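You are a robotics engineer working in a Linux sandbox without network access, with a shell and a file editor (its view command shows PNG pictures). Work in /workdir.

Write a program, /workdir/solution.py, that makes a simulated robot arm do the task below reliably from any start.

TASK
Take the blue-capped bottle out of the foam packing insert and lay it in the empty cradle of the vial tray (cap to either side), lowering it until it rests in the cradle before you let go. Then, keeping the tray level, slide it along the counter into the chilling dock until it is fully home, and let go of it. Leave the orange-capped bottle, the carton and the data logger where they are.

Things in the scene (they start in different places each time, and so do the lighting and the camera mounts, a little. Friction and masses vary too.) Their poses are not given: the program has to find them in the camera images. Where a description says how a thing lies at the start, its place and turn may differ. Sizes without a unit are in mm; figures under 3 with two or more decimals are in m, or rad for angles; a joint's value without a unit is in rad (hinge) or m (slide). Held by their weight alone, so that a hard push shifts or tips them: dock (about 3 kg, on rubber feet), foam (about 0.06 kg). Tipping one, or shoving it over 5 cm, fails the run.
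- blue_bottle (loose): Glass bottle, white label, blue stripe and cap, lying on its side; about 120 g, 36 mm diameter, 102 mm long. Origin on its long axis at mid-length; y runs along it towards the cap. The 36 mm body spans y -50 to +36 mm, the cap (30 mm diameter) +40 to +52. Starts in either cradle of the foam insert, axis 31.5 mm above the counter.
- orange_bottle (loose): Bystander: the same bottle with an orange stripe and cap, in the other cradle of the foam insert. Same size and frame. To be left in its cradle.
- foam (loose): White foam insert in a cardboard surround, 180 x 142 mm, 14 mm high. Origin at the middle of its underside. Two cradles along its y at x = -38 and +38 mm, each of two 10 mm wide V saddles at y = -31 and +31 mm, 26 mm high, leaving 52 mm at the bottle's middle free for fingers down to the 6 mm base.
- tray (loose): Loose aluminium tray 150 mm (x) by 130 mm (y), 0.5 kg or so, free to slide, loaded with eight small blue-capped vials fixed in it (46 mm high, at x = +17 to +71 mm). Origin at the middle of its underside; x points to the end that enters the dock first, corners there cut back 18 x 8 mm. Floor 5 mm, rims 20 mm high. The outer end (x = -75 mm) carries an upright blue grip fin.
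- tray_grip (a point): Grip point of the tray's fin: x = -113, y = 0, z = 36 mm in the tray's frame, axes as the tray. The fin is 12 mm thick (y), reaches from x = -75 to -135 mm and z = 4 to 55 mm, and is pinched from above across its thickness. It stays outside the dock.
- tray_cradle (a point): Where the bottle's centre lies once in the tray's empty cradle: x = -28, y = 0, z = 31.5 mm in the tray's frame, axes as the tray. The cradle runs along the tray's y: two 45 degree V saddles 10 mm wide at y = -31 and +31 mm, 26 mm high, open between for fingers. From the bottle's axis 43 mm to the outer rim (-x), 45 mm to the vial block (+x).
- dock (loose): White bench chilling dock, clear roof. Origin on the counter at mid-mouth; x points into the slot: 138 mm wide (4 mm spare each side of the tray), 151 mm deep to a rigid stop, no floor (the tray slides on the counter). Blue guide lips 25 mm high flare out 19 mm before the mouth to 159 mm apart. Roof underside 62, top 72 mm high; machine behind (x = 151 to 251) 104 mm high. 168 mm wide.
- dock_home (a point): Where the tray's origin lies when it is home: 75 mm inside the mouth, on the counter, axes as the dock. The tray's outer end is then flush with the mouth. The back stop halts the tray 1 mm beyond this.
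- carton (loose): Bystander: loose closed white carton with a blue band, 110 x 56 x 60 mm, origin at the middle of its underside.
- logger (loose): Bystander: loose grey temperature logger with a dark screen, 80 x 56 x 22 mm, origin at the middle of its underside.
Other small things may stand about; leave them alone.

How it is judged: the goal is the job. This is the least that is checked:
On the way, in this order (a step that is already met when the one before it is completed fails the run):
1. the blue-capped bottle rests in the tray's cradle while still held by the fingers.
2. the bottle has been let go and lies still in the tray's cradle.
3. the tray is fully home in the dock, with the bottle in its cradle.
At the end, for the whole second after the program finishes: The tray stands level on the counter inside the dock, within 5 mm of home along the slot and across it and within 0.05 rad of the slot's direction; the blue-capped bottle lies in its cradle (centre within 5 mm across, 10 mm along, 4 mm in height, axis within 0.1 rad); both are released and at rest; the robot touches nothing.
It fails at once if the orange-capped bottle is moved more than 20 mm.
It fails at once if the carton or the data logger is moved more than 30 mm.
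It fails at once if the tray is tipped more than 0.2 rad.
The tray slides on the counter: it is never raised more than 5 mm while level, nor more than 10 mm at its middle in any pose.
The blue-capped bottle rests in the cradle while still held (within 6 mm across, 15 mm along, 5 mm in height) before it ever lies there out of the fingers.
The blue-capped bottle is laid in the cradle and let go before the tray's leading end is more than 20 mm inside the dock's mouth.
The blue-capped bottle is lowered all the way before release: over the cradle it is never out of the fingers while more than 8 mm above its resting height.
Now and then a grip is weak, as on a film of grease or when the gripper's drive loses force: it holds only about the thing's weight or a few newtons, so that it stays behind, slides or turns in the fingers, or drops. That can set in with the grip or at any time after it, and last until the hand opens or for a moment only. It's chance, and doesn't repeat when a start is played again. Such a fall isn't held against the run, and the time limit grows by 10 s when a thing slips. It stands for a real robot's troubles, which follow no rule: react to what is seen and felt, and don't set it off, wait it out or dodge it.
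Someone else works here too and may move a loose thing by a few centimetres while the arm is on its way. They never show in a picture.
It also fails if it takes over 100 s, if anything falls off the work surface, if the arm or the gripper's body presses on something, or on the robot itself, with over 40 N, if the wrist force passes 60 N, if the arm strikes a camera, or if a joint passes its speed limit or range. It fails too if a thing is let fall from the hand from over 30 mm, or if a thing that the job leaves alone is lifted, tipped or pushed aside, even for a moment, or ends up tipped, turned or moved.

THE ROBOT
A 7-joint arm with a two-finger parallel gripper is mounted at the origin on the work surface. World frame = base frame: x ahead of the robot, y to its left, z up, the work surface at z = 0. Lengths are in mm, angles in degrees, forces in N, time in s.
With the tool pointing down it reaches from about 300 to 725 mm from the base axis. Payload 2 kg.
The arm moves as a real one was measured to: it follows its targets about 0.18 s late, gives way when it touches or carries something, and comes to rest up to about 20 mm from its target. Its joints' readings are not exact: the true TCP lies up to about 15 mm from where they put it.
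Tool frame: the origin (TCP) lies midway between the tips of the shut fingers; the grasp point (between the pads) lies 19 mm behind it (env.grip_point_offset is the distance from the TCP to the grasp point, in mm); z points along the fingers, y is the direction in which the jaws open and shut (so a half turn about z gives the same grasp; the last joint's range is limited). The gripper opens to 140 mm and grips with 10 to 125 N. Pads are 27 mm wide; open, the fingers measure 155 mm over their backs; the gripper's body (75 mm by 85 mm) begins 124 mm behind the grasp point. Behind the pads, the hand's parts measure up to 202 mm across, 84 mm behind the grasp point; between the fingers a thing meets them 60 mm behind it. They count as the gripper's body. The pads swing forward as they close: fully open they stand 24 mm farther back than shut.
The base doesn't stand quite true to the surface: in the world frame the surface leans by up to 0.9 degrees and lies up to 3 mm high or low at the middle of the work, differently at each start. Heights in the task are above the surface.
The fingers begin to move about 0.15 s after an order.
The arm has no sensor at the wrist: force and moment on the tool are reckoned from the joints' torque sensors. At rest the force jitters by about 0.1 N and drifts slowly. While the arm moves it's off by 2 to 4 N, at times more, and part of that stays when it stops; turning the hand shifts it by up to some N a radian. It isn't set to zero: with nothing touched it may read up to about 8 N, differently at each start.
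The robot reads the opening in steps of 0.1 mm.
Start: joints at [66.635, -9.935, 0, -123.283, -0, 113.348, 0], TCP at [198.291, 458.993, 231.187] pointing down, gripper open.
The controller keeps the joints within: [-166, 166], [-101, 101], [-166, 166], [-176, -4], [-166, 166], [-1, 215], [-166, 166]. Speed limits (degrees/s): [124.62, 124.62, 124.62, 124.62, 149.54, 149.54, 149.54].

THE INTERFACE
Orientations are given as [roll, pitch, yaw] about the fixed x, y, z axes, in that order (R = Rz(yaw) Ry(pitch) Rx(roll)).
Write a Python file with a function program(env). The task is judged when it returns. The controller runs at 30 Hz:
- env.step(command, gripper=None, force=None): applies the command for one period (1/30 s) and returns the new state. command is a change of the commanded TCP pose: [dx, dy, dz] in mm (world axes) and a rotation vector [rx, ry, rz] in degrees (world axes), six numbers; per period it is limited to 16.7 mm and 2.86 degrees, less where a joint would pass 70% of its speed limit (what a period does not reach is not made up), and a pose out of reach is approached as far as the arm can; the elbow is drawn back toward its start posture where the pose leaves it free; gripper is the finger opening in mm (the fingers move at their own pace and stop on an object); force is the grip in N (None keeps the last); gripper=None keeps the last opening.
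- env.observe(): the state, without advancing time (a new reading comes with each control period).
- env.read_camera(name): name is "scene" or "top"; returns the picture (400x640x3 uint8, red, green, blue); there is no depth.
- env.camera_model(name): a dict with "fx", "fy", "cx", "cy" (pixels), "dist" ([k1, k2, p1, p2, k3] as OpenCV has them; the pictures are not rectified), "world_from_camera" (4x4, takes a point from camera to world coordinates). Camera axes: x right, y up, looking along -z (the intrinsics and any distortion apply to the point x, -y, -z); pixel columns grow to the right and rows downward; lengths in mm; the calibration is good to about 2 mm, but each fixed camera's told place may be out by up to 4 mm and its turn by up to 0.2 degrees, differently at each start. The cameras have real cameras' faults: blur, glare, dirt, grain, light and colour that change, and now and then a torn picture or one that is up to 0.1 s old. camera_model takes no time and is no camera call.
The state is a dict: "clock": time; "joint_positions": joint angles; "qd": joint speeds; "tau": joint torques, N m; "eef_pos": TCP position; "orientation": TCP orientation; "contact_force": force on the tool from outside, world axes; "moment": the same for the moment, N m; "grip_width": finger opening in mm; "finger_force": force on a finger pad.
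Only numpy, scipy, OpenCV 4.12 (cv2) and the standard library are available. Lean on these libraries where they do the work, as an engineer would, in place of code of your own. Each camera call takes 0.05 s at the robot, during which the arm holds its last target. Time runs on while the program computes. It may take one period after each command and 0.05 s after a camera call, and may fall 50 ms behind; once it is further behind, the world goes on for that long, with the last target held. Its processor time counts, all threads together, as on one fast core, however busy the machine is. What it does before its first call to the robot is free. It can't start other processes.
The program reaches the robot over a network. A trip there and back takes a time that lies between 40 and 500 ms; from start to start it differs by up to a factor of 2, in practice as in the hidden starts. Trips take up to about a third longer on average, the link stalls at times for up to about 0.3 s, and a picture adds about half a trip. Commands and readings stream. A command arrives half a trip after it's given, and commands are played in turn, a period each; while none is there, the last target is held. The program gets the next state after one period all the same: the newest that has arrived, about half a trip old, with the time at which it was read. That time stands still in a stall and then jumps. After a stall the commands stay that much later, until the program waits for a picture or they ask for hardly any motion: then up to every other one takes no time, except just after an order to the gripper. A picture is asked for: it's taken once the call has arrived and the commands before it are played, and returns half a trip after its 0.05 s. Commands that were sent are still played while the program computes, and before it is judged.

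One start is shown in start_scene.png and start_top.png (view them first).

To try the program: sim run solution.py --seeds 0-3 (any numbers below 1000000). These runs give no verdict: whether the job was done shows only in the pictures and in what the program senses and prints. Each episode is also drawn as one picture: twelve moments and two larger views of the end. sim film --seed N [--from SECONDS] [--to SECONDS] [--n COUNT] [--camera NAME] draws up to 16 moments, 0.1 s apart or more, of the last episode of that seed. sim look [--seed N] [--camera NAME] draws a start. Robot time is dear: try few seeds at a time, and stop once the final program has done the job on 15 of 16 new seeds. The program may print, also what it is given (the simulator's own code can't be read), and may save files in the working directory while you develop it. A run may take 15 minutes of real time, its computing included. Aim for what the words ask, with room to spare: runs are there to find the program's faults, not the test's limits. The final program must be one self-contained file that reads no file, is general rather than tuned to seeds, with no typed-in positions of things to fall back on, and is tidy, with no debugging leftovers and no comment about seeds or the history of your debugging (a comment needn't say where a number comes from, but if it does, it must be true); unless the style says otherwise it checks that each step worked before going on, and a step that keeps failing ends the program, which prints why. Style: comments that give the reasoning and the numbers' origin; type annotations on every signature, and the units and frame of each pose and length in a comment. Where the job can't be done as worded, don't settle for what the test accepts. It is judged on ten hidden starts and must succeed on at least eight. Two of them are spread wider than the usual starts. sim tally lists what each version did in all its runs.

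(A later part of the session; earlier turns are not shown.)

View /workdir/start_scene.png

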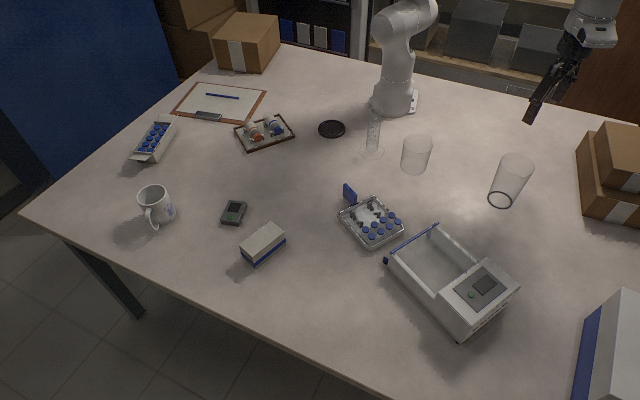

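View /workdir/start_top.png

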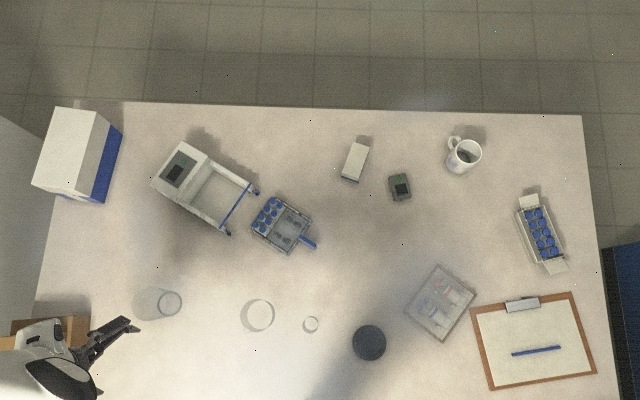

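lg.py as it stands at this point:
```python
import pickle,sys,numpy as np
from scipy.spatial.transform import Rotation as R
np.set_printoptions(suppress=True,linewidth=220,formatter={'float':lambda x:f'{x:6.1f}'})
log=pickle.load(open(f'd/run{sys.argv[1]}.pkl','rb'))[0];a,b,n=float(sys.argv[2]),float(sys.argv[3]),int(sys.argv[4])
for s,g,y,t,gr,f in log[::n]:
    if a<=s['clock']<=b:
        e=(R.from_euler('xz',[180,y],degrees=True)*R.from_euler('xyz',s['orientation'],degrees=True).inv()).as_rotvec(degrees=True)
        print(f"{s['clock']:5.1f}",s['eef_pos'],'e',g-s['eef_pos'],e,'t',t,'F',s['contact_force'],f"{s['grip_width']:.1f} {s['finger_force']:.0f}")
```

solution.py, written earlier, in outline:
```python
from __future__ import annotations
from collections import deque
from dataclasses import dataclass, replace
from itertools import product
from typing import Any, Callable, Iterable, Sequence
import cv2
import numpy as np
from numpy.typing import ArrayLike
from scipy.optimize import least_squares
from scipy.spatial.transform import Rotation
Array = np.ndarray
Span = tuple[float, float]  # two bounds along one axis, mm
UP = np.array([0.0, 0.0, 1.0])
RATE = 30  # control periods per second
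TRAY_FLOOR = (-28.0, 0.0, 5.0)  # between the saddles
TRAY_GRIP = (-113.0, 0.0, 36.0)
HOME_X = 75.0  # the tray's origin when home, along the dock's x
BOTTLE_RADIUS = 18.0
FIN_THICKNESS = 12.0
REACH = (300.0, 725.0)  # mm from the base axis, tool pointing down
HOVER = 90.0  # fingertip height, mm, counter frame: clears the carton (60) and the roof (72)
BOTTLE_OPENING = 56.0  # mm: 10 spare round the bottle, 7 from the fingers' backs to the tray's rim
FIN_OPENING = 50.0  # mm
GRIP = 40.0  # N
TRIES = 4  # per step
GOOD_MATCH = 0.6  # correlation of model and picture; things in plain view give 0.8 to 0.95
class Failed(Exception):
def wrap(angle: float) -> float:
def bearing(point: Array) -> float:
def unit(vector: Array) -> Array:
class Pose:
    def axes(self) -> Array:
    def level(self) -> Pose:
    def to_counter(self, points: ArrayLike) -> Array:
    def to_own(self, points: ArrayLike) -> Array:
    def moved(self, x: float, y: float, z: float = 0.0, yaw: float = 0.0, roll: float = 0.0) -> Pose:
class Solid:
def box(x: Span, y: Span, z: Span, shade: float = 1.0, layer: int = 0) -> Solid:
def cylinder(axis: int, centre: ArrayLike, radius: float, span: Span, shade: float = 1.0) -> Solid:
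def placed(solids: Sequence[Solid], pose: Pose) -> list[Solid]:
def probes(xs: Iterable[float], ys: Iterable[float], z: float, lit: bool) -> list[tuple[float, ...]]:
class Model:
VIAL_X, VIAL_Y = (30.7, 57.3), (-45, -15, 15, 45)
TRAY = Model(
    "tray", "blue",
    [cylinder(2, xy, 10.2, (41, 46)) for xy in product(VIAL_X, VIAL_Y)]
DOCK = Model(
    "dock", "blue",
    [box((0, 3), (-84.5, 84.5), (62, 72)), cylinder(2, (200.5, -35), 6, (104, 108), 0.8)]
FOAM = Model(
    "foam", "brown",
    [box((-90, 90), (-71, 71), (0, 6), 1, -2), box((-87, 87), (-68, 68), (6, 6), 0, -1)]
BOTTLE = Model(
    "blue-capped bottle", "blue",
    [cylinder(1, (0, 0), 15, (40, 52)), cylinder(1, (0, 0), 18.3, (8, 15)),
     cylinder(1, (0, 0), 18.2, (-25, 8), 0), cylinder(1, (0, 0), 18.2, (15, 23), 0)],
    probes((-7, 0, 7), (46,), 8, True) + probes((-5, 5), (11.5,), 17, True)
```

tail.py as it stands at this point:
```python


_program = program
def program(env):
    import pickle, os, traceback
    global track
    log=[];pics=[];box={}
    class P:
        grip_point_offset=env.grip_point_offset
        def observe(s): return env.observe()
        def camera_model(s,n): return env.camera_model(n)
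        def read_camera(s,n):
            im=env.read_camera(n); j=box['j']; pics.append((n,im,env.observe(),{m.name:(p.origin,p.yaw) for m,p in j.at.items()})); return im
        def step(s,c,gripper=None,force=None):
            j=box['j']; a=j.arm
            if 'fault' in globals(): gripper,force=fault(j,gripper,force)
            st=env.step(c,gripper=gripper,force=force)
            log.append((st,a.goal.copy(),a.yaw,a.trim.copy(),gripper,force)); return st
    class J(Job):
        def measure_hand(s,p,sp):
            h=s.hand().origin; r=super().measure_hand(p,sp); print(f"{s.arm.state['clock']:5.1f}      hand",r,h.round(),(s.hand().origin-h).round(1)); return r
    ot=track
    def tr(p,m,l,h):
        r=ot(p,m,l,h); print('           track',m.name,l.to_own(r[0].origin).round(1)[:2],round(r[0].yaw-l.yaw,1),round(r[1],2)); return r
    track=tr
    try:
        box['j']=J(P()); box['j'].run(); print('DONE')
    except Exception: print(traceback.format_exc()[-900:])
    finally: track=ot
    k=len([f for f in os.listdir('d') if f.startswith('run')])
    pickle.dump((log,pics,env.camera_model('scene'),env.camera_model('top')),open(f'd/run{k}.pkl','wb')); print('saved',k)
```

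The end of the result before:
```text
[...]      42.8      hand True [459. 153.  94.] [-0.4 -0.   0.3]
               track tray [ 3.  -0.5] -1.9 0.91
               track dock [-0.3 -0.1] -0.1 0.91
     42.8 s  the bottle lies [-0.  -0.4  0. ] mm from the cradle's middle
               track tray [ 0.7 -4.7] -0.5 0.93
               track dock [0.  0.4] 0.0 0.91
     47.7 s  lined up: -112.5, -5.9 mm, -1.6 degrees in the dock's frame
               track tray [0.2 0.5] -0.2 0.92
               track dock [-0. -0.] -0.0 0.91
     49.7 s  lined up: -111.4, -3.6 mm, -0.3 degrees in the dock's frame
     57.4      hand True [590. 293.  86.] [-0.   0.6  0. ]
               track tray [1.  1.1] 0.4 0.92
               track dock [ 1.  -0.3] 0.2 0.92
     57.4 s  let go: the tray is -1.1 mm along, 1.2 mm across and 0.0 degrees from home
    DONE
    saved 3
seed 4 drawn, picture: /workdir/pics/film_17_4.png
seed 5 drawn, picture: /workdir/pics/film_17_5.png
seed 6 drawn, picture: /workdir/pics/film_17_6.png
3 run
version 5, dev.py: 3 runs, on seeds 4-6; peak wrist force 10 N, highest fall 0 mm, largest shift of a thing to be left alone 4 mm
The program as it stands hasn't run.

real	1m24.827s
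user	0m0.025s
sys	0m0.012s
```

```bash
cd /workdir; cat > hv.py <<'E'
import solution as S, numpy as np, cv2, pickle, sys
from itertools import product
from scipy.spatial.transform import Rotation as R
rows=[]
for k in sys.argv[1:]:
    log,pics,ms,mt=pickle.load(open(f'd/run{k}.pkl','rb'));cam=S.Camera(ms);row=[];last=-9
    for n,im,st,*_ in pics:
        if n!='scene' or st['clock']<4 or st['clock']-last<.6: last=st['clock'];continue
        last=st['clock']
        P=S.Picture(cam,im);w=st['grip_width'];h=S.Pose(st['eef_pos'],st['orientation'][2],180.)
        ray=S.unit(h.origin-cam.position);u=S.unit(np.cross(ray,S.UP));A=np.array([u,np.cross(u,ray)])
        def f(s0):
            t=lambda p:S.replace(h,origin=h.origin+(s0+p)@A)
            sh,m=S.fit([P],'dark',lambda p:S.placed(S.fingers(w),t(p)),2,S.placed(S.linkage(w),t(np.zeros(2))));return s0+sh,m
        sh,m=max((f(np.array(s,float)) for s in product((-10,0,10),repeat=2)),key=lambda x:x[1]);sh,m=f(sh)
        print(k,round(st['clock'],1),h.origin.round(),np.round(st['orientation'],1),round(w),sh.round(1),round(m,2))
        c=cam.project(h.origin)[0].astype(int)-[26,38];sol=S.placed(S.fingers(w),S.replace(h,origin=h.origin+sh@A))
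        t=cv2.resize(np.clip(im[c[1]:c[1]+64,c[0]:c[0]+52,::-1]*1.7,0,255).astype(np.uint8),None,fx=6,fy=6,interpolation=cv2.INTER_CUBIC)
        dr=cv2.resize(cam.draw(sol,c,(52,64)),None,fx=6,fy=6,interpolation=cv2.INTER_CUBIC)
        cv2.drawContours(t,cv2.findContours((dr>.5).astype(np.uint8),cv2.RETR_LIST,1)[0],-1,(0,255,0));cv2.putText(t,f"{st['clock']:.0f} {m:.2f}",(3,20),0,.7,(0,0,255),2)
        if not 30<w<37: row.append(t)
    row=(row+[row[0]*0]*6)[:6];rows.append(np.hstack(row))
cv2.imwrite('z.png',np.vstack(rows))
E
OMP_NUM_THREADS=1 python3 hv.py 0 1 2 3
```

View /workdir/z.png

```text
0 7.8 [436. 222.  86.] [178.7   0.7  62. ] 0 [6.  5.5] 0.91
0 19.0 [ 461. -217.   15.] [-178.6    0.6 -107.3] 0 [ 9.2 -1. ] 0.98
0 22.0 [ 528. -360.   84.] [ 179.5   -1.2 -107.5] 56 [ 8.4 -5.4] 0.89
0 29.9 [ 534. -359.   83.] [-179.5    0.3 -107. ] 34 [8.8 6.6] 0.83
0 35.6 [443. 234.  90.] [179.9  -0.2 150.6] 34 [6.5 8. ] 0.75
0 41.7 [450. 235.  18.] [179.8   0.7 151.4] 34 [ 5.3 16.7] 0.66
0 46.2 [404. 161.  91.] [-179.5    0.6   62.4] 50 [6.2 5.1] 0.97
0 51.4 [406. 166.  20.] [180.   -0.2  60.9] 11 [2.9 4.7] 0.85
0 54.4 [408. 167.  20.] [ 1.798e+02 -1.000e-01  5.190e+01] 11 [4.6 4.4] 0.77
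0 56.9 [408. 167.  20.] [ 1.798e+02 -1.000e-01  5.320e+01] 11 [4.1 4.9] 0.76
0 65.9 [533. 319.  92.] [179.7  -0.4  52. ] 50 [4.9 7.6] 0.97
1 5.8 [517. 172.  87.] [178.7   1.1  37. ] 0 [7.6 5.2] 0.78
1 7.3 [524. 176. 108.] [178.8  -1.1  37.1] 0 [7.7 5.4] 0.9
1 16.6 [ 507. -177.   29.] [-179.5   -0.2  106.1] 0 [ 7.  -0.5] 0.97
1 20.9 [ 516. -353.   93.] [-1.795e+02  1.000e-01  1.054e+02] 56 [ 4.2 -3.7] 0.94
1 26.6 [ 515. -357.   88.] [179.4   0.4 106.1] 34 [ 3.6 -8.1] 0.75
1 30.7 [525. 169.  96.] [180.   -1.  -52.6] 34 [9.1 5.4] 0.76
1 36.9 [526. 170.  20.] [-179.7    0.   -52.7] 34 [7.6 6.9] 0.69
1 40.9 [459. 118. 100.] [-179.9    0.9   36.5] 50 [8.3 4.2] 0.89
1 45.4 [471. 109.  22.] [-180.    -0.2   47.6] 11 [ 9.3 -4.8] 0.71
1 47.3 [471. 111.  22.] [-180.    -0.2   49.2] 11 [  9.6 -16.5] 0.71
1 55.0 [605. 256.  92.] [179.4  -0.6  48.8] 50 [9.  7.1] 0.89
2 6.8 [520.  87.  88.] [178.5   1.6  37.6] 0 [6.7 3.9] 0.83
2 15.5 [ 530. -159.   19.] [-179.9   -0.5   66. ] 0 [ 4.5 -2. ] 0.94
2 20.1 [ 482. -344.   87.] [-179.7    0.9   65.9] 56 [ 3.3 -4.6] 0.83
2 24.8 [ 485. -340.   82.] [179.1  -0.8  66.4] 34 [4.3 2.8] 0.8
2 28.5 [518.  94.  92.] [179.2  -0.5 -54. ] 34 [9.5 1.3] 0.82
2 34.8 [528.  87.  18.] [-179.3   -0.   -52.3] 34 [16.5  2.5] 0.57
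2 39.5 [460.  37.  96.] [-179.3    0.5   36.8] 50 [6.3 1.1] 0.86
2 45.4 [483.  25.  18.] [179.4  -0.2  53.5] 11 [ -1.8 -23.6] 0.75
2 47.3 [481.  28.  18.] [179.7   0.   54.6] 11 [  2.3 -22.5] 0.76
2 55.7 [603. 184.  89.] [179.2  -0.4  53.6] 50 [8.  3.5] 0.86
3 5.9 [521. 210.  87.] [179.4   1.6  48.7] 0 [5.6 1. ] 0.79
3 7.3 [528. 216. 109.] [179.2  -0.7  48.6] 0 [5.6 2. ] 0.85
3 17.9 [ 504. -116.   25.] [180.   -0.8 -56.2] 0 [ 4.9 -3.5] 0.98
3 22.4 [ 545. -297.   92.] [ 1.795e+02 -1.000e-01 -5.590e+01] 56 [ 3.9 -6.9] 0.83
3 29.4 [ 542. -300.   86.] [-179.6   -0.4  -55.7] 34 [ 1.8 -7.9] 0.85
3 33.9 [524. 214.  95.] [-179.8    0.8  137.7] 34 [5.2 2.2] 0.63
3 38.9 [529. 208.  21.] [1.799e+02 1.000e-01 1.386e+02] 34 [3.2 1.8] 0.57
3 42.8 [466. 149. 100.] [-179.7    0.3   49.6] 50 [6.  1.6] 0.92
3 47.7 [487. 135.  25.] [ 1.797e+02 -1.000e-01  5.440e+01] 11 [ 11.7 -24.5] 0.6
3 49.7 [489. 135.  25.] [179.7  -0.2  56.1] 11 [ 10.6 -26.9] 0.73
3 57.4 [600. 288.  93.] [179.2  -0.7  55.6] 50 [5.5 3.7] 0.85
```

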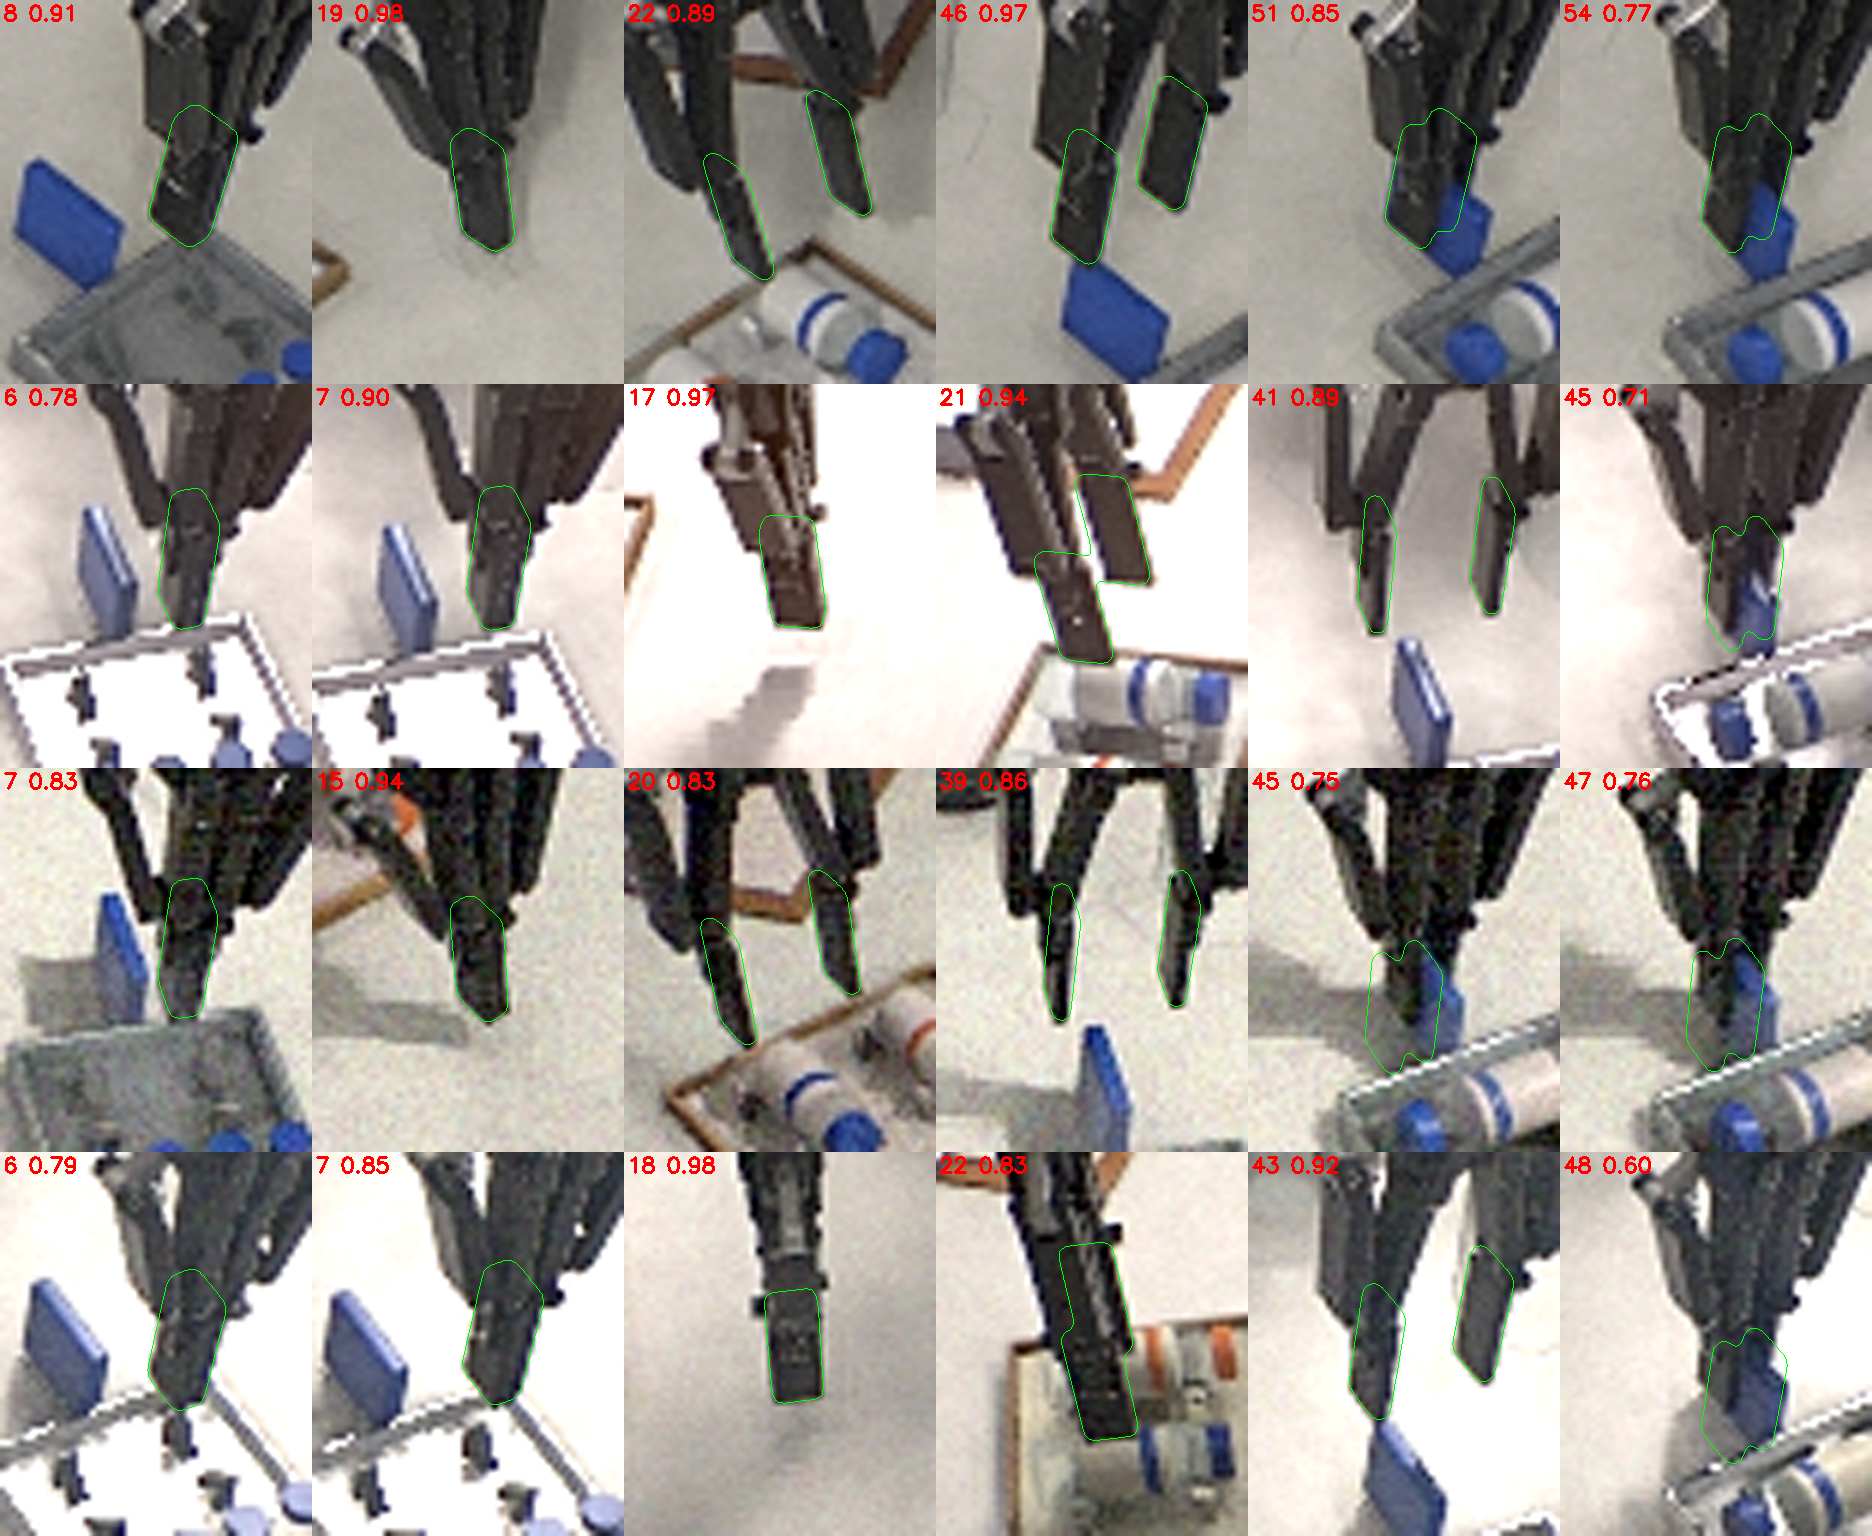

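```bash
cd /workdir; (cat solution.py; cat <<'E'
def program(env):
    import pickle
    j=Job(env);a=j.arm;a.opening=0.;out=[]
    def go(p,yaw,w=0.):
        a.opening=w;a.swing(np.array(p,float),yaw);a.rest();a.wait(.2,False);im=env.read_camera('scene');a.state=env.observe();out.append(('scene',im,a.state))
    a.swing(np.array([520,0,230.]),30)
    for y in (0,-200):
        for p,yaw,w in (([520,y,130],30,0),([520,y,70],30,0),([520,y,22],30,0),([520,y,70],30,0),([520,y+50,70],30,0),([520,y,70],30,0),([520,y-50,70],30,0),([520,y,70],30,0),([520,y,70],30,56),([520,y,22],30,56)): go(p,yaw,w)
        a.swing(np.array([520,y,90.]),30)
    for p,yaw,w in (([520,-200,70],-90,0),([520,-200,70],-90,56),([520,-200,70],90,56),([520,-200,70],90,0)): go(p,yaw,w)
    pickle.dump(([],out,env.camera_model('scene'),env.camera_model('top')),open('d/runX.pkl','wb'))
E
) > ex2.py; sim run ex2.py --seeds 7; OMP_NUM_THREADS=1 python3 hv.py X
```

```text
seed 7: ran (48.53 s)
  peaks (forces smoothed over 0.04 s; joint_speed as a share of its limit): {'wrist_N': 2.31, 'joint_speed': 0.53}
seed 7 drawn, picture: /workdir/pics/film_18_7.png
1 run
X 4.4 [524.  -5. 128.] [178.4   1.7  29.8] 0 [11.   1.2] 0.97
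X 6.1 [521.   0.  70.] [-1.80e+02  1.00e-01  3.01e+01] 0 [9.8 2.1] 0.97
X 7.8 [519.   1.  22.] [-1.798e+02 -1.000e-01  3.000e+01] 0 [8.8 1.6] 0.97
X 9.5 [530.   4.  71.] [-180.    -1.9   30. ] 0 [9.7 1.6] 0.97
X 11.1 [520.  58.  70.] [-179.4   -0.8   30.8] 0 [9.4 3.2] 0.96
X 13.2 [522.   5.  69.] [-180.    -0.3   29. ] 0 [9.7 2.4] 0.96
X 14.9 [520. -45.  70.] [ 1.799e+02 -1.000e-01  2.980e+01] 0 [9.7 1.3] 0.97
X 16.5 [521.   8.  70.] [-1.798e+02 -1.000e-01  3.130e+01] 0 [9.8 2. ] 0.97
X 17.5 [521.   8.  70.] [-1.798e+02 -1.000e-01  3.110e+01] 56 [9.7 1.5] 0.92
X 19.2 [513.   3.  22.] [-179.1    1.4   30.3] 56 [9.3 1.6] 0.91
X 22.2 [ 522. -204.  131.] [179.3   0.3  29.7] 0 [ 9.2 -2.6] 0.97
X 24.0 [ 515. -202.   70.] [-179.2    1.8   30. ] 0 [ 9.1 -2.5] 0.96
X 25.8 [ 518. -202.   23.] [-180.     0.7   30.2] 0 [ 9.4 -1.9] 0.98
X 27.4 [ 528. -204.   72.] [178.7  -0.9  30.1] 0 [ 9.4 -2.6] 0.97
X 29.1 [ 528. -153.   67.] [180.   -0.5  31.3] 0 [ 9.8 -1.4] 0.97
X 30.8 [ 515. -202.   73.] [179.8  -0.2  28.9] 0 [ 9.3 -2.2] 0.97
X 32.5 [ 518. -253.   71.] [179.9   0.2  29.8] 0 [ 8.6 -2.1] 0.93
X 34.1 [ 526. -202.   67.] [-179.2    0.3   31.4] 0 [ 9.2 -2.4] 0.97
X 35.2 [ 525. -201.   68.] [-179.2    0.3   31.1] 56 [ 8.9 -3. ] 0.91
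X 36.8 [ 513. -197.   22.] [-179.2    0.3   30.2] 56 [ 8.9 -2. ] 0.95
X 40.5 [ 513. -199.   73.] [ 1.786e+02 -1.000e-01 -9.000e+01] 0 [10.2 -1.8] 0.96
X 41.5 [ 514. -199.   73.] [178.8  -0.2 -90. ] 56 [ 9.6 -2.4] 0.97
X 46.1 [ 519. -201.   67.] [-179.8    0.4   88.2] 56 [ 9.4 -2.4] 0.98
X 47.1 [ 519. -202.   67.] [-179.7    0.6   88.5] 0 [10.1 -1.9] 0.98
```

```bash
cd /workdir; cat > kin.py <<'E'
import solution as S, numpy as np, pickle
from itertools import product
from scipy.spatial.transform import Rotation as R
np.set_printoptions(suppress=True,linewidth=200,precision=2)
DH=[(0,333,0),(0,0,-90),(0,316,90),(82.5,0,90),(-82.5,384,-90),(0,0,90),(88,0,90)]
def chain(q):
    p=np.zeros(3);M=np.eye(3);o=[];ax=[]
    for (a,d,al),t in zip(DH,q):
        p=p+M[:,0]*a;M=M@R.from_euler('XZ',[al,t],degrees=True).as_matrix();p=p+M[:,2]*d;o.append(p);ax.append(M[:,2])
    return np.array(o),np.array(ax),M
def looks(pics,cam):
    out=[]
    for im,st in pics:
        w=st['grip_width']
        if st['clock']<3 or 5<w<40: continue
        P=S.Picture(cam,im);Rm=R.from_euler('xyz',st['orientation'],degrees=True).as_matrix();p0=st['eef_pos']
        pl=lambda sol,p:[S.Solid(s.corners@Rm.T+p) for s in sol]
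        ray=S.unit(p0-cam.position);u=S.unit(np.cross(ray,S.UP));A=np.array([u,np.cross(u,ray)])
        def f(s0):
            sh,m=S.fit([P],'dark',lambda p:pl(S.fingers(w),p0+(s0+p)@A),2,pl(S.linkage(w),p0+s0@A));return s0+sh,m
        sh,m=max((f(np.array(s,float)) for s in product((-3,7),(-5,5))),key=lambda x:x[1]);sh,m=f(sh)
        if m>.82: out.append((st,A,sh,m))
    return out
def feats(st):
    o,ax,M=chain(st['joint_positions']);p=st['eef_pos']
    return np.c_[np.cross(ax,p-o).T*np.pi/180,np.eye(3),np.cross(np.eye(3),p-[500,0,0]).T*np.pi/180]
if __name__=='__main__':
    l,pics,ms,_=pickle.load(open('d/ex1.pkl','rb'));cam=S.Camera(ms)
    st=pics[3][2];o,ax,M=chain(st['joint_positions']);print((st['eef_pos']-o[-1])@M)
    L=looks([(a,s) for a,b,s in pics],cam)
    for k in 'X0': L+=looks([(x[1],x[2]) for x in pickle.load(open(f'd/run{k}.pkl','rb'))[1] if x[0]=='scene'],cam)
    H=np.vstack([A@feats(st) for st,A,sh,m in L]);y=np.concatenate([x[2] for x in L])
    sig=np.r_[[.5]*7,4,4,4,.5,.5,.2]
    x=np.linalg.solve(H.T@H/.25+np.diag(sig**-2.),H.T@y/.25);print(x);r=(y-H@x).reshape(-1,2);print(r.std(0))
    for (st,A,sh,m),e in zip(L,r):print(st['eef_pos'].round(),st['joint_positions'][[0,2,4]].round(),sh,e,round(m,2))
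E
OMP_NUM_THREADS=1 python3 kin.py
cat > fs.py <<'E'
import solution as S, numpy as np, pickle,sys
for k in sys.argv[1:]:
    log,pics,ms,mt=pickle.load(open(f'd/run{k}.pkl','rb'));cam=S.Camera(ms)
    o,y=pics[-1][3]['foam'];f=S.Pose(o,y);hid=[s for p in S.CRADLES[S.FOAM] for s in S.placed(S.BOTTLE_OUTLINE,f.moved(*p))]
    a=S.refine(S.Picture(cam,pics[0][1]),S.FOAM,f,hid)[0];b=S.refine(S.Picture(cam,pics[-1][1]),S.FOAM,f,hid)[0]
    print(k,'foam moved',a.to_own(b.origin).round(1),round(b.yaw-a.yaw,1),'yaw',round(y))
E
python3 fs.py 1 2 3; python3 lg.py 2 20 24.5 4;  python3 lg.py 3 22 29.5 5
```

```text
[ -0.    -0.   350.87]
[ 0.07  0.36  0.35  0.15  1.02 -0.45  0.   -4.29  0.3   1.26 -0.11  0.06  0.01]
[0.36 0.39]
[480.  97. 237.] [ 27. -14.  -4.] [9.76 2.4 ] [-0.19 -0.47] 0.94
[ 520. -319.  196.] [-18. -14.   2.] [ 8.27 -4.53] [0.   0.11] 0.83
[ 517. -317.   85.] [-24.  -8.   2.] [ 8.82 -4.22] [ 0.33 -0.04] 0.93
[ 521. -318.  102.] [-28.  -3.   5.] [ 6.44 -1.68] [0.19 0.23] 0.94
[ 443. -126.  106.] [-20.   3.   1.] [ 9.04 -0.07] [-0.02  0.13] 0.97
[ 441. -127.  106.] [-21.   4.   1.] [9.43 0.57] [0.33 0.79] 0.9
[ 436. -125.   28.] [-19.   3.   1.] [9.02 0.81] [0.39 0.26] 0.99
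[ 438. -125.    1.] [-17.   1.   1.] [8.08 0.45] [-0.32 -0.36] 0.98
[ 437. -131.  104.] [  2. -29. -13.] [3.85 1.57] [-0.45 -0.17] 0.92
[492. 166. 126.] [12.  7. -1.] [8.43 3.77] [-0.05 -0.75] 0.93
[449. 104.  96.] [18. -4. -1.] [8.95 3.73] [ 1.   -0.18] 0.96
[524.  -5. 128.] [ 15. -15.  -3.] [10.65  1.67] [0.58 0.43] 0.97
[521.   0.  70.] [ 10. -10.   1.] [9.6  2.19] [0.1  0.49] 0.97
[519.   1.  22.] [ 6. -6.  2.] [8.82 1.68] [-0.26 -0.41] 0.97
[530.   4.  71.] [ 4. -4.  2.] [9.55 1.66] [0.01 0.03] 0.97
[520.  58.  70.] [ 6. -0.  1.] [9.56 3.07] [0.27 0.31] 0.96
[522.   5.  69.] [ 3. -2.  0.] [9.63 2.21] [0.02 0.45] 0.97
[520. -45.  70.] [-1. -3.  0.] [9.65 1.3 ] [-0.11  0.48] 0.97
[521.   8.  70.] [ 1. -0.  0.] [9.78 2.18] [0.1  0.38] 0.97
[521.   8.  70.] [ 1. -0.  0.] [9.76 1.48] [ 0.08 -0.32] 0.93
[513.   3.  22.] [ 1. -0.  0.] [9.41 1.52] [ 0.03 -0.65] 0.91
[ 522. -204.  131.] [-14.  -7.  -0.] [ 9.11 -2.55] [-0.51  0.06] 0.97
[ 515. -202.   70.] [-17.  -4.  -0.] [ 9.41 -2.29] [-0.2  -0.13] 0.96
[ 518. -202.   23.] [-18.  -3.   0.] [ 9.41 -1.76] [ 0.03 -0.  ] 0.98
[ 528. -204.   72.] [-19.  -2.   0.] [ 9.11 -2.87] [-0.3  -0.65] 0.98
[ 528. -153.   67.] [-17.   1.   0.] [ 9.78 -1.56] [-0.03 -0.21] 0.97
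[ 515. -202.   73.] [-20.  -1.   0.] [ 9.36 -2.43] [-0.06 -0.34] 0.97
[ 518. -253.   71.] [-24.  -2.   0.] [ 8.65 -2.07] [-0.47  0.91] 0.93
[ 526. -202.   67.] [-21.   0.   0.] [ 9.45 -2.41] [-0.21 -0.13] 0.97
[ 525. -201.   68.] [-21.   0.   0.] [ 9.03 -3.07] [-0.63 -0.83] 0.91
[ 513. -197.   22.] [-21.   0.   0.] [ 9.18 -2.14] [-0.24 -0.49] 0.95
[ 513. -199.   73.] [-16.  -5.   0.] [10.4  -1.75] [0.86 0.32] 0.96
[ 514. -199.   73.] [-16.  -5.   0.] [ 9.61 -1.99] [0.07 0.09] 0.97
[ 519. -201.   67.] [-28.   7.  -2.] [ 9.25 -2.15] [-0.35 -0.07] 0.98
[ 519. -202.   67.] [-26.   5.  -2.] [ 9.99 -1.87] [0.41 0.21] 0.98
[436. 222.  86.] [ 40. -12.  -3.] [5.43 5.7 ] [-0.02  0.27] 0.91
[ 461. -217.   15.] [-21.  -5.   3.] [ 8.75 -0.91] [0.36 0.16] 0.99
[ 528. -360.   84.] [-30.  -4.   0.] [ 8.24 -5.  ] [ 0.13 -0.12] 0.89
[404. 161.  91.] [21.  1.  0.] [6.34 4.93] [-0.17  0.1 ] 0.97
[533. 319.  92.] [31.  0. -0.] [5.08 7.09] [-0.74  0.13] 0.97
1 foam moved [ 2.  -0.1  0. ] -0.2 yaw 16
2 foam moved [-2.6  0.1  0. ] -0.4 yaw 156
3 foam moved [ 1.5 -0.   0. ] -0.6 yaw 34
 20.3 [ 482.0 -344.5   87.0] e [   0.1    1.0    0.4] [   0.7   -0.7    0.3] t [  -2.0   -4.7    2.3   -0.3    1.3    0.2] F [   1.4   -2.7    1.4] 56.0 0
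 20.4 [ 482.0 -344.5   87.0] e [   0.0    0.9   -2.0] [   0.7   -0.7    0.3] t [  -2.1   -4.5    2.3   -0.2    1.1    0.3] F [   1.3   -2.7    1.5] 56.0 0
 20.6 [ 482.1 -344.4   87.0] e [  -0.0    0.9   -8.5] [   0.7   -0.7    0.3] t [  -2.0   -4.2    2.2   -0.0    1.0    0.4] F [   1.8   -2.7    1.5] 56.0 0
 20.7 [ 481.8 -344.7   87.0] e [   0.2    1.1  -18.0] [   0.6   -0.7    0.4] t [  -1.9   -3.9    2.2    0.2    0.8    0.5] F [   1.4   -2.7    1.1] 56.0 0
 20.8 [ 481.1 -345.5   86.6] e [   1.0    1.9  -29.0] [   0.6   -0.7    0.5] t [  -1.7   -3.5    2.2    0.3    0.7    0.6] F [   1.0   -3.2    1.3] 56.0 0
 20.9 [ 479.9 -345.7   84.6] e [   2.1    2.1  -39.1] [   0.4   -0.8    0.5] t [  -1.4   -3.0    2.2    0.4    0.5    0.7] F [   1.0   -3.2    1.8] 56.0 0
 21.1 [ 477.5 -344.7   78.7] e [   4.5    1.1  -44.9] [   0.1   -1.2    0.4] t [  -0.7   -2.6    2.2    0.5    0.3    0.8] F [   2.3   -3.5    0.2] 56.0 0
 21.2 [ 476.2 -344.5   68.4] e [   5.8    0.9  -44.6] [  -0.2   -1.6    0.2] t [   0.6   -2.4    2.2    0.5   -0.1    0.8] F [   3.1   -3.0    2.0] 56.0 0
 21.4 [ 476.3 -345.1   56.3] e [   5.8    1.6  -39.9] [  -0.2   -1.6   -0.0] t [   2.0   -2.1    2.2    0.4   -0.5    0.9] F [   1.3   -1.5    1.6] 56.0 0
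 21.5 [ 476.3 -345.3   46.5] e [   5.7    1.7  -33.7] [  -0.2   -1.6   -0.2] t [   3.3   -1.7    2.2    0.4   -0.9    0.9] F [   2.0   -1.5    1.3] 56.0 0
 21.6 [ 477.2 -345.0   33.6] e [   4.9    1.4  -21.0] [  -0.3   -1.4   -0.3] t [   4.7   -1.3    2.2    0.3   -1.2    0.8] F [   1.0   -2.6    0.9] 56.0 0
 21.8 [ 478.6 -344.7   23.3] e [   3.5    1.2  -10.6] [  -0.3   -1.1   -0.4] t [   5.7   -1.0    2.2    0.3   -1.5    0.7] F [   0.3   -1.7   -0.6] 56.0 0
 21.9 [ 480.0 -344.4   16.8] e [   2.0    0.9   -4.2] [  -0.2   -0.7   -0.4] t [   6.4   -0.8    2.2    0.2   -1.8    0.6] F [   0.9   -1.0   -1.2] 56.0 0
 22.0 [ 481.6 -344.1   14.3] e [   0.4    0.6   -1.7] [  -0.2   -0.4   -0.4] t [   6.7   -0.6    1.5    0.2   -1.9    0.5] F [   0.8   -2.1   -0.5] 56.0 0
 22.1 [ 483.2 -344.2   14.2] e [  -1.2    0.6   -1.5] [  -0.2   -0.0   -0.3] t [   6.7   -0.6    1.5    0.2   -1.9    0.5] F [  -0.1   -0.9   -0.3] 56.0 0
 22.3 [ 484.9 -344.3   14.0] e [  -2.8    0.7   -1.4] [  -0.1    0.3   -0.3] t [   6.7   -0.6    1.5    0.2   -1.9    0.5] F [   0.3   -0.2   -0.9] 56.0 0
 22.4 [ 485.5 -344.2   13.5] e [  -3.5    0.6   -0.8] [  -0.1    0.5   -0.2] t [   6.7   -0.6    1.5    0.2   -1.9    0.5] F [   0.9   -1.1    0.5] 56.0 0
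 22.6 [ 485.8 -344.2   13.2] e [  -3.7    0.6   -0.5] [  -0.0    0.6   -0.2] t [   6.7   -0.6    1.5    0.2   -1.9    0.5] F [  -0.9   -1.1    0.2] 33.9 40
 22.7 [ 485.8 -344.1   13.2] e [  -3.7    0.6   -0.5] [  -0.1    0.6   -0.2] t [   6.7   -0.6    1.5    0.2   -1.9    0.5] F [  -0.7   -1.1    0.9] 33.9 40
 22.8 [ 485.8 -344.1   13.2] e [  -3.7    0.6    3.2] [  -0.1    0.6   -0.2] t [   6.5   -0.5    1.5    0.2   -1.9    0.5] F [  -0.6   -0.8    1.1] 33.9 40
 23.0 [ 485.8 -344.1   13.2] e [  -3.7    0.5   12.8] [  -0.1    0.6   -0.2] t [   5.6   -0.4    1.5    0.1   -1.7    0.5] F [  -0.8   -1.0    1.3] 33.9 40
 23.1 [ 485.8 -344.1   13.2] e [  -3.7    0.5   26.2] [  -0.1    0.7   -0.2] t [   4.9   -0.3    1.5    0.1   -1.6    0.4] F [  -0.7   -1.2    1.2] 33.9 40
 23.2 [ 485.8 -344.1   13.2] e [  -3.8    0.5   41.2] [  -0.1    0.7   -0.2] t [   4.0   -0.2    1.5    0.1   -1.4    0.4] F [  -0.7   -1.4    0.5] 33.9 40
 23.4 [ 486.4 -344.3   14.4] e [  -4.4    0.7   54.6] [  -0.1    0.8   -0.2] t [   3.1   -0.0    1.5    0.0   -1.3    0.4] F [  -0.4   -1.1   -1.4] 33.9 40
 23.5 [ 489.0 -345.5   20.7] e [  -6.9    1.9   60.0] [   0.2    1.2   -0.2] t [   1.8    0.2    1.5    0.0   -1.1    0.3] F [  -0.3   -2.4   -1.8] 33.9 40
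 23.6 [ 489.3 -345.2   33.4] e [  -7.3    1.6   54.3] [   0.2    1.4   -0.2] t [   0.4    0.7    1.5    0.1   -0.7    0.3] F [  -1.1   -2.0   -4.0] 33.9 40
 23.7 [ 489.1 -344.5   45.7] e [  -7.1    0.9   42.9] [   0.1    1.4   -0.2] t [  -0.7    0.9    1.5    0.1   -0.5    0.2] F [  -1.0   -3.2   -2.1] 33.9 40
 23.9 [ 488.6 -343.3   65.0] e [  -6.5   -0.3   23.7] [   0.0    1.5   -0.3] t [  -0.7    0.9    1.5    0.1   -0.5    0.2] F [   0.3   -2.4   -2.2] 33.9 40
 24.0 [ 487.8 -342.4   74.3] e [  -5.8   -1.2   14.3] [  -0.1    1.4   -0.3] t [  -0.7    0.9    1.5    0.1   -0.5    0.2] F [   0.1   -2.0   -3.2] 33.9 40
 24.2 [ 486.2 -340.9   82.2] e [  -4.1   -2.7    6.4] [  -0.3    1.3   -0.3] t [  -0.7    0.9    1.5    0.1   -0.5    0.2] F [  -1.6   -3.8   -1.4] 33.9 40
 24.3 [ 485.5 -340.4   82.4] e [  -3.5   -3.1    6.2] [  -0.3    1.2   -0.3] t [  -0.7    0.9    1.5    0.1   -0.5    0.2] F [  -0.9   -4.4   -1.5] 33.9 40
 22.6 [ 544.9 -297.2   92.2] e [  -8.2   -1.2    2.1] [   0.3   -0.4   -0.2] t [   4.6   -1.3    1.5    0.2    1.1    0.6] F [  -1.1   -3.9    0.4] 56.0 0
 22.7 [ 544.9 -297.1   92.2] e [  -9.0   -1.3    2.1] [   0.3   -0.3   -0.2] t [   4.6   -1.7    2.1    0.3    1.0    0.5] F [  -1.0   -3.7    0.0] 56.0 0
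 22.9 [ 544.7 -297.5   92.2] e [  -8.8   -0.9    2.1] [   0.3   -0.3   -0.2] t [   4.6   -2.0    2.8    0.4    0.9    0.4] F [  -0.9   -3.7    0.8] 56.0 0
 23.1 [ 544.1 -298.7   92.1] e [  -8.2    0.2    2.1] [   0.3   -0.3   -0.0] t [   3.9   -2.1    3.4    0.5    0.8    0.4] F [  -1.0   -4.4    0.8] 56.0 0
 23.2 [ 543.6 -299.4   92.0] e [  -7.7    0.9    2.2] [   0.2   -0.3    0.1] t [   2.1   -2.0    4.0    0.6    0.7    0.4] F [  -0.9   -5.0    1.3] 56.0 0
 23.4 [ 543.4 -299.7   92.0] e [  -7.5    1.3    2.3] [   0.1   -0.3    0.2] t [   0.3   -1.7    4.7    0.6    0.7    0.4] F [  -1.0   -5.1    1.5] 56.0 0
 23.6 [ 543.1 -300.3   91.9] e [  -7.2    1.8    2.4] [   0.0   -0.2    0.2] t [  -1.5   -1.2    5.4    0.6    0.6    0.5] F [  -1.1   -5.2    1.3] 56.0 0
 23.8 [ 542.7 -300.9   91.9] e [  -6.8    2.5    2.4] [  -0.0   -0.2    0.3] t [  -3.3   -0.6    6.1    0.6    0.5    0.6] F [  -0.9   -5.5    0.9] 56.0 0
 23.9 [ 542.6 -301.4   92.3] e [  -6.7    3.0    1.9] [  -0.1   -0.1    0.4] t [  -5.1    0.2    6.8    0.6    0.5    0.7] F [  -0.6   -5.6   -0.3] 56.0 0
 24.1 [ 542.5 -301.6   93.5] e [  -6.6    3.1    0.8] [  -0.1   -0.0    0.4] t [  -6.9    1.1    7.3    0.6    0.4    0.8] F [   0.2   -5.8    0.3] 56.0 0
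 24.2 [ 541.1 -300.7   94.4] e [  -5.2    2.3   -2.4] [  -0.2    0.0    0.4] t [  -8.7    2.0    7.4    0.6    0.4    0.9] F [   0.0   -6.5    0.1] 56.0 0
 24.4 [ 539.0 -299.3   95.1] e [  -3.1    0.8  -11.5] [  -0.3    0.0    0.3] t [ -10.0    2.5    7.4    0.5    0.5    1.0] F [   0.7   -7.3    0.4] 56.0 0
 24.6 [ 536.5 -297.5   94.9] e [  -0.6   -1.0  -23.7] [  -0.4   -0.1    0.2] t [ -10.7    2.6    7.4    0.4    0.4    1.1] F [   0.8   -6.9   -0.8] 56.0 0
 24.7 [ 533.3 -295.5   92.2] e [   2.6   -3.0  -35.4] [  -0.6   -0.4    0.1] t [ -10.5    2.0    7.4    0.3    0.4    1.1] F [  -0.5   -6.5    1.3] 56.0 0
 24.9 [ 527.1 -291.9   83.2] e [   8.8   -6.6  -40.9] [  -0.9   -0.9    0.0] t [  -9.0    0.6    7.4    0.0    0.2    1.2] F [   0.3   -5.0    1.5] 56.0 0
 25.1 [ 525.1 -291.0   74.7] e [  10.8   -7.4  -44.8] [  -0.8   -0.8    0.0] t [  -7.2   -1.2    7.4   -0.2   -0.1    1.2] F [  -0.4   -4.1    3.0] 56.0 0
 25.2 [ 524.9 -291.6   57.5] e [  11.0   -6.8  -35.9] [  -0.5   -0.6   -0.1] t [  -5.8   -2.7    7.4   -0.4   -0.3    1.2] F [  -1.3   -4.0    2.0] 56.0 0
 25.4 [ 526.2 -293.3   42.9] e [   9.7   -5.2  -23.7] [  -0.3   -0.5   -0.1] t [  -4.0   -4.4    7.4   -0.5   -0.4    1.1] F [   0.8   -3.1    1.2] 56.0 0
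 25.6 [ 527.6 -294.9   32.3] e [   8.3   -3.5  -13.1] [  -0.1   -0.3   -0.2] t [  -2.2   -5.8    7.4   -0.6   -0.5    1.1] F [   1.2   -2.4    0.4] 56.0 0
 25.7 [ 528.7 -296.3   26.5] e [   7.2   -2.2   -7.3] [   0.0   -0.2   -0.2] t [  -0.4   -6.7    7.4   -0.6   -0.6    1.0] F [   0.0   -4.4   -0.2] 56.0 0
 25.9 [ 529.4 -297.2   25.9] e [   6.5   -1.2   -6.6] [   0.1   -0.1   -0.1] t [   1.4   -7.2    5.6   -0.6   -0.7    1.0] F [   0.4   -4.7    0.3] 56.0 0
 26.0 [ 529.9 -297.7   26.0] e [   6.0   -0.8   -6.8] [   0.2    0.0   -0.1] t [   2.5   -7.4    4.5   -0.6   -0.7    1.0] F [  -0.4   -5.1   -0.0] 56.0 0
 26.2 [ 530.7 -297.8   26.0] e [   5.2   -0.7   -6.8] [   0.2    0.2   -0.1] t [   3.8   -7.5    3.0   -0.5   -0.7    0.9] F [  -0.3   -4.7   -0.1] 56.0 0
 26.4 [ 531.5 -297.8   25.1] e [   4.4   -0.7   -5.9] [   0.2    0.2   -0.2] t [   5.3   -7.7    1.2   -0.5   -0.6    0.9] F [  -0.1   -5.7    0.3] 56.0 0
 26.6 [ 532.3 -297.8   24.0] e [   3.6   -0.6   -4.7] [   0.1    0.2   -0.2] t [   6.6   -7.9   -0.4   -0.4   -0.5    0.8] F [  -0.5   -5.5    0.5] 56.0 0
 26.7 [ 533.7 -298.1   22.5] e [   2.2   -0.4   -3.2] [   0.1    0.2   -0.2] t [   7.5   -8.1   -1.6   -0.4   -0.5    0.8] F [   0.5   -5.0    1.0] 56.0 0
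 26.9 [ 535.1 -298.3   20.7] e [   0.8   -0.1   -1.4] [   0.1    0.1   -0.2] t [   7.9   -8.2   -2.4   -0.4   -0.4    0.7] F [  -1.0   -4.1    1.2] 56.0 0
 27.1 [ 536.4 -298.7   18.9] e [  -0.5    0.2    0.4] [   0.0    0.1   -0.3] t [   7.9   -8.2   -2.4   -0.4   -0.4    0.7] F [  -1.0   -5.8    1.1] 56.0 0
 27.2 [ 537.4 -299.0   17.7] e [  -1.5    0.6    1.6] [   0.0    0.1   -0.3] t [   7.9   -8.2   -2.4   -0.4   -0.4    0.7] F [  -0.4   -5.4    1.6] 56.0 0
 27.4 [ 537.8 -299.5   17.1] e [  -1.9    1.1    2.1] [   0.0    0.0   -0.3] t [   7.9   -8.2   -2.4   -0.4   -0.4    0.7] F [   1.8   -4.0    8.3] 34.2 33
 27.6 [ 538.3 -299.8   17.3] e [  -2.4    1.4    2.2] [   0.0    0.1   -0.3] t [   7.9   -8.2   -2.4   -0.4   -0.4    0.7] F [  -0.3   -4.9    2.3] 34.0 40
 27.8 [ 538.3 -299.8   17.3] e [  -2.4    1.3    9.8] [   0.0    0.1   -0.3] t [   7.2   -7.8   -2.2   -0.4   -0.4    0.6] F [  -0.5   -5.0    2.4] 34.0 40
 27.9 [ 538.3 -299.8   17.3] e [  -2.5    1.3   25.1] [   0.0    0.1   -0.3] t [   6.5   -7.4   -2.2   -0.3   -0.4    0.5] F [  -0.5   -4.9    2.3] 34.0 40
 28.1 [ 538.8 -300.1   17.7] e [  -2.9    1.7   43.3] [   0.1    0.2   -0.3] t [   5.7   -7.0   -2.2   -0.3   -0.3    0.4] F [  -0.5   -5.0   -0.1] 34.0 40
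 28.2 [ 543.8 -302.5   22.9] e [  -7.9    4.0   55.9] [   0.3    0.7   -0.3] t [   4.5   -6.3   -2.2   -0.3   -0.3    0.3] F [  -0.6   -3.4   -1.1] 34.0 40
 28.4 [ 546.3 -303.4   37.4] e [ -10.4    5.0   54.2] [   0.4    0.9   -0.4] t [   2.7   -4.9   -2.2   -0.2   -0.0    0.2] F [   0.4   -4.3   -4.8] 34.0 40
 28.6 [ 546.4 -303.2   58.0] e [ -10.5    4.7   37.3] [   0.3    0.9   -0.4] t [   0.9   -3.4   -2.2   -0.1    0.2    0.1] F [   1.2   -5.4   -0.5] 34.0 40
 28.8 [ 544.8 -302.0   75.8] e [  -8.9    3.5   19.4] [   0.2    0.9   -0.4] t [   0.9   -3.4   -2.2   -0.1    0.2    0.1] F [   0.3   -6.9   -2.2] 34.0 40
 28.9 [ 542.8 -300.4   84.6] e [  -6.9    2.0   10.6] [   0.1    0.7   -0.4] t [   0.9   -3.4   -2.2   -0.1    0.2    0.1] F [  -1.3   -5.9   -1.0] 34.0 40
 29.0 [ 542.2 -299.8   85.7] e [  -6.3    1.4    9.6] [   0.1    0.7   -0.4] t [   0.9   -3.4   -2.2   -0.1    0.2    0.1] F [  -0.7   -6.3   -2.2] 34.0 40
```

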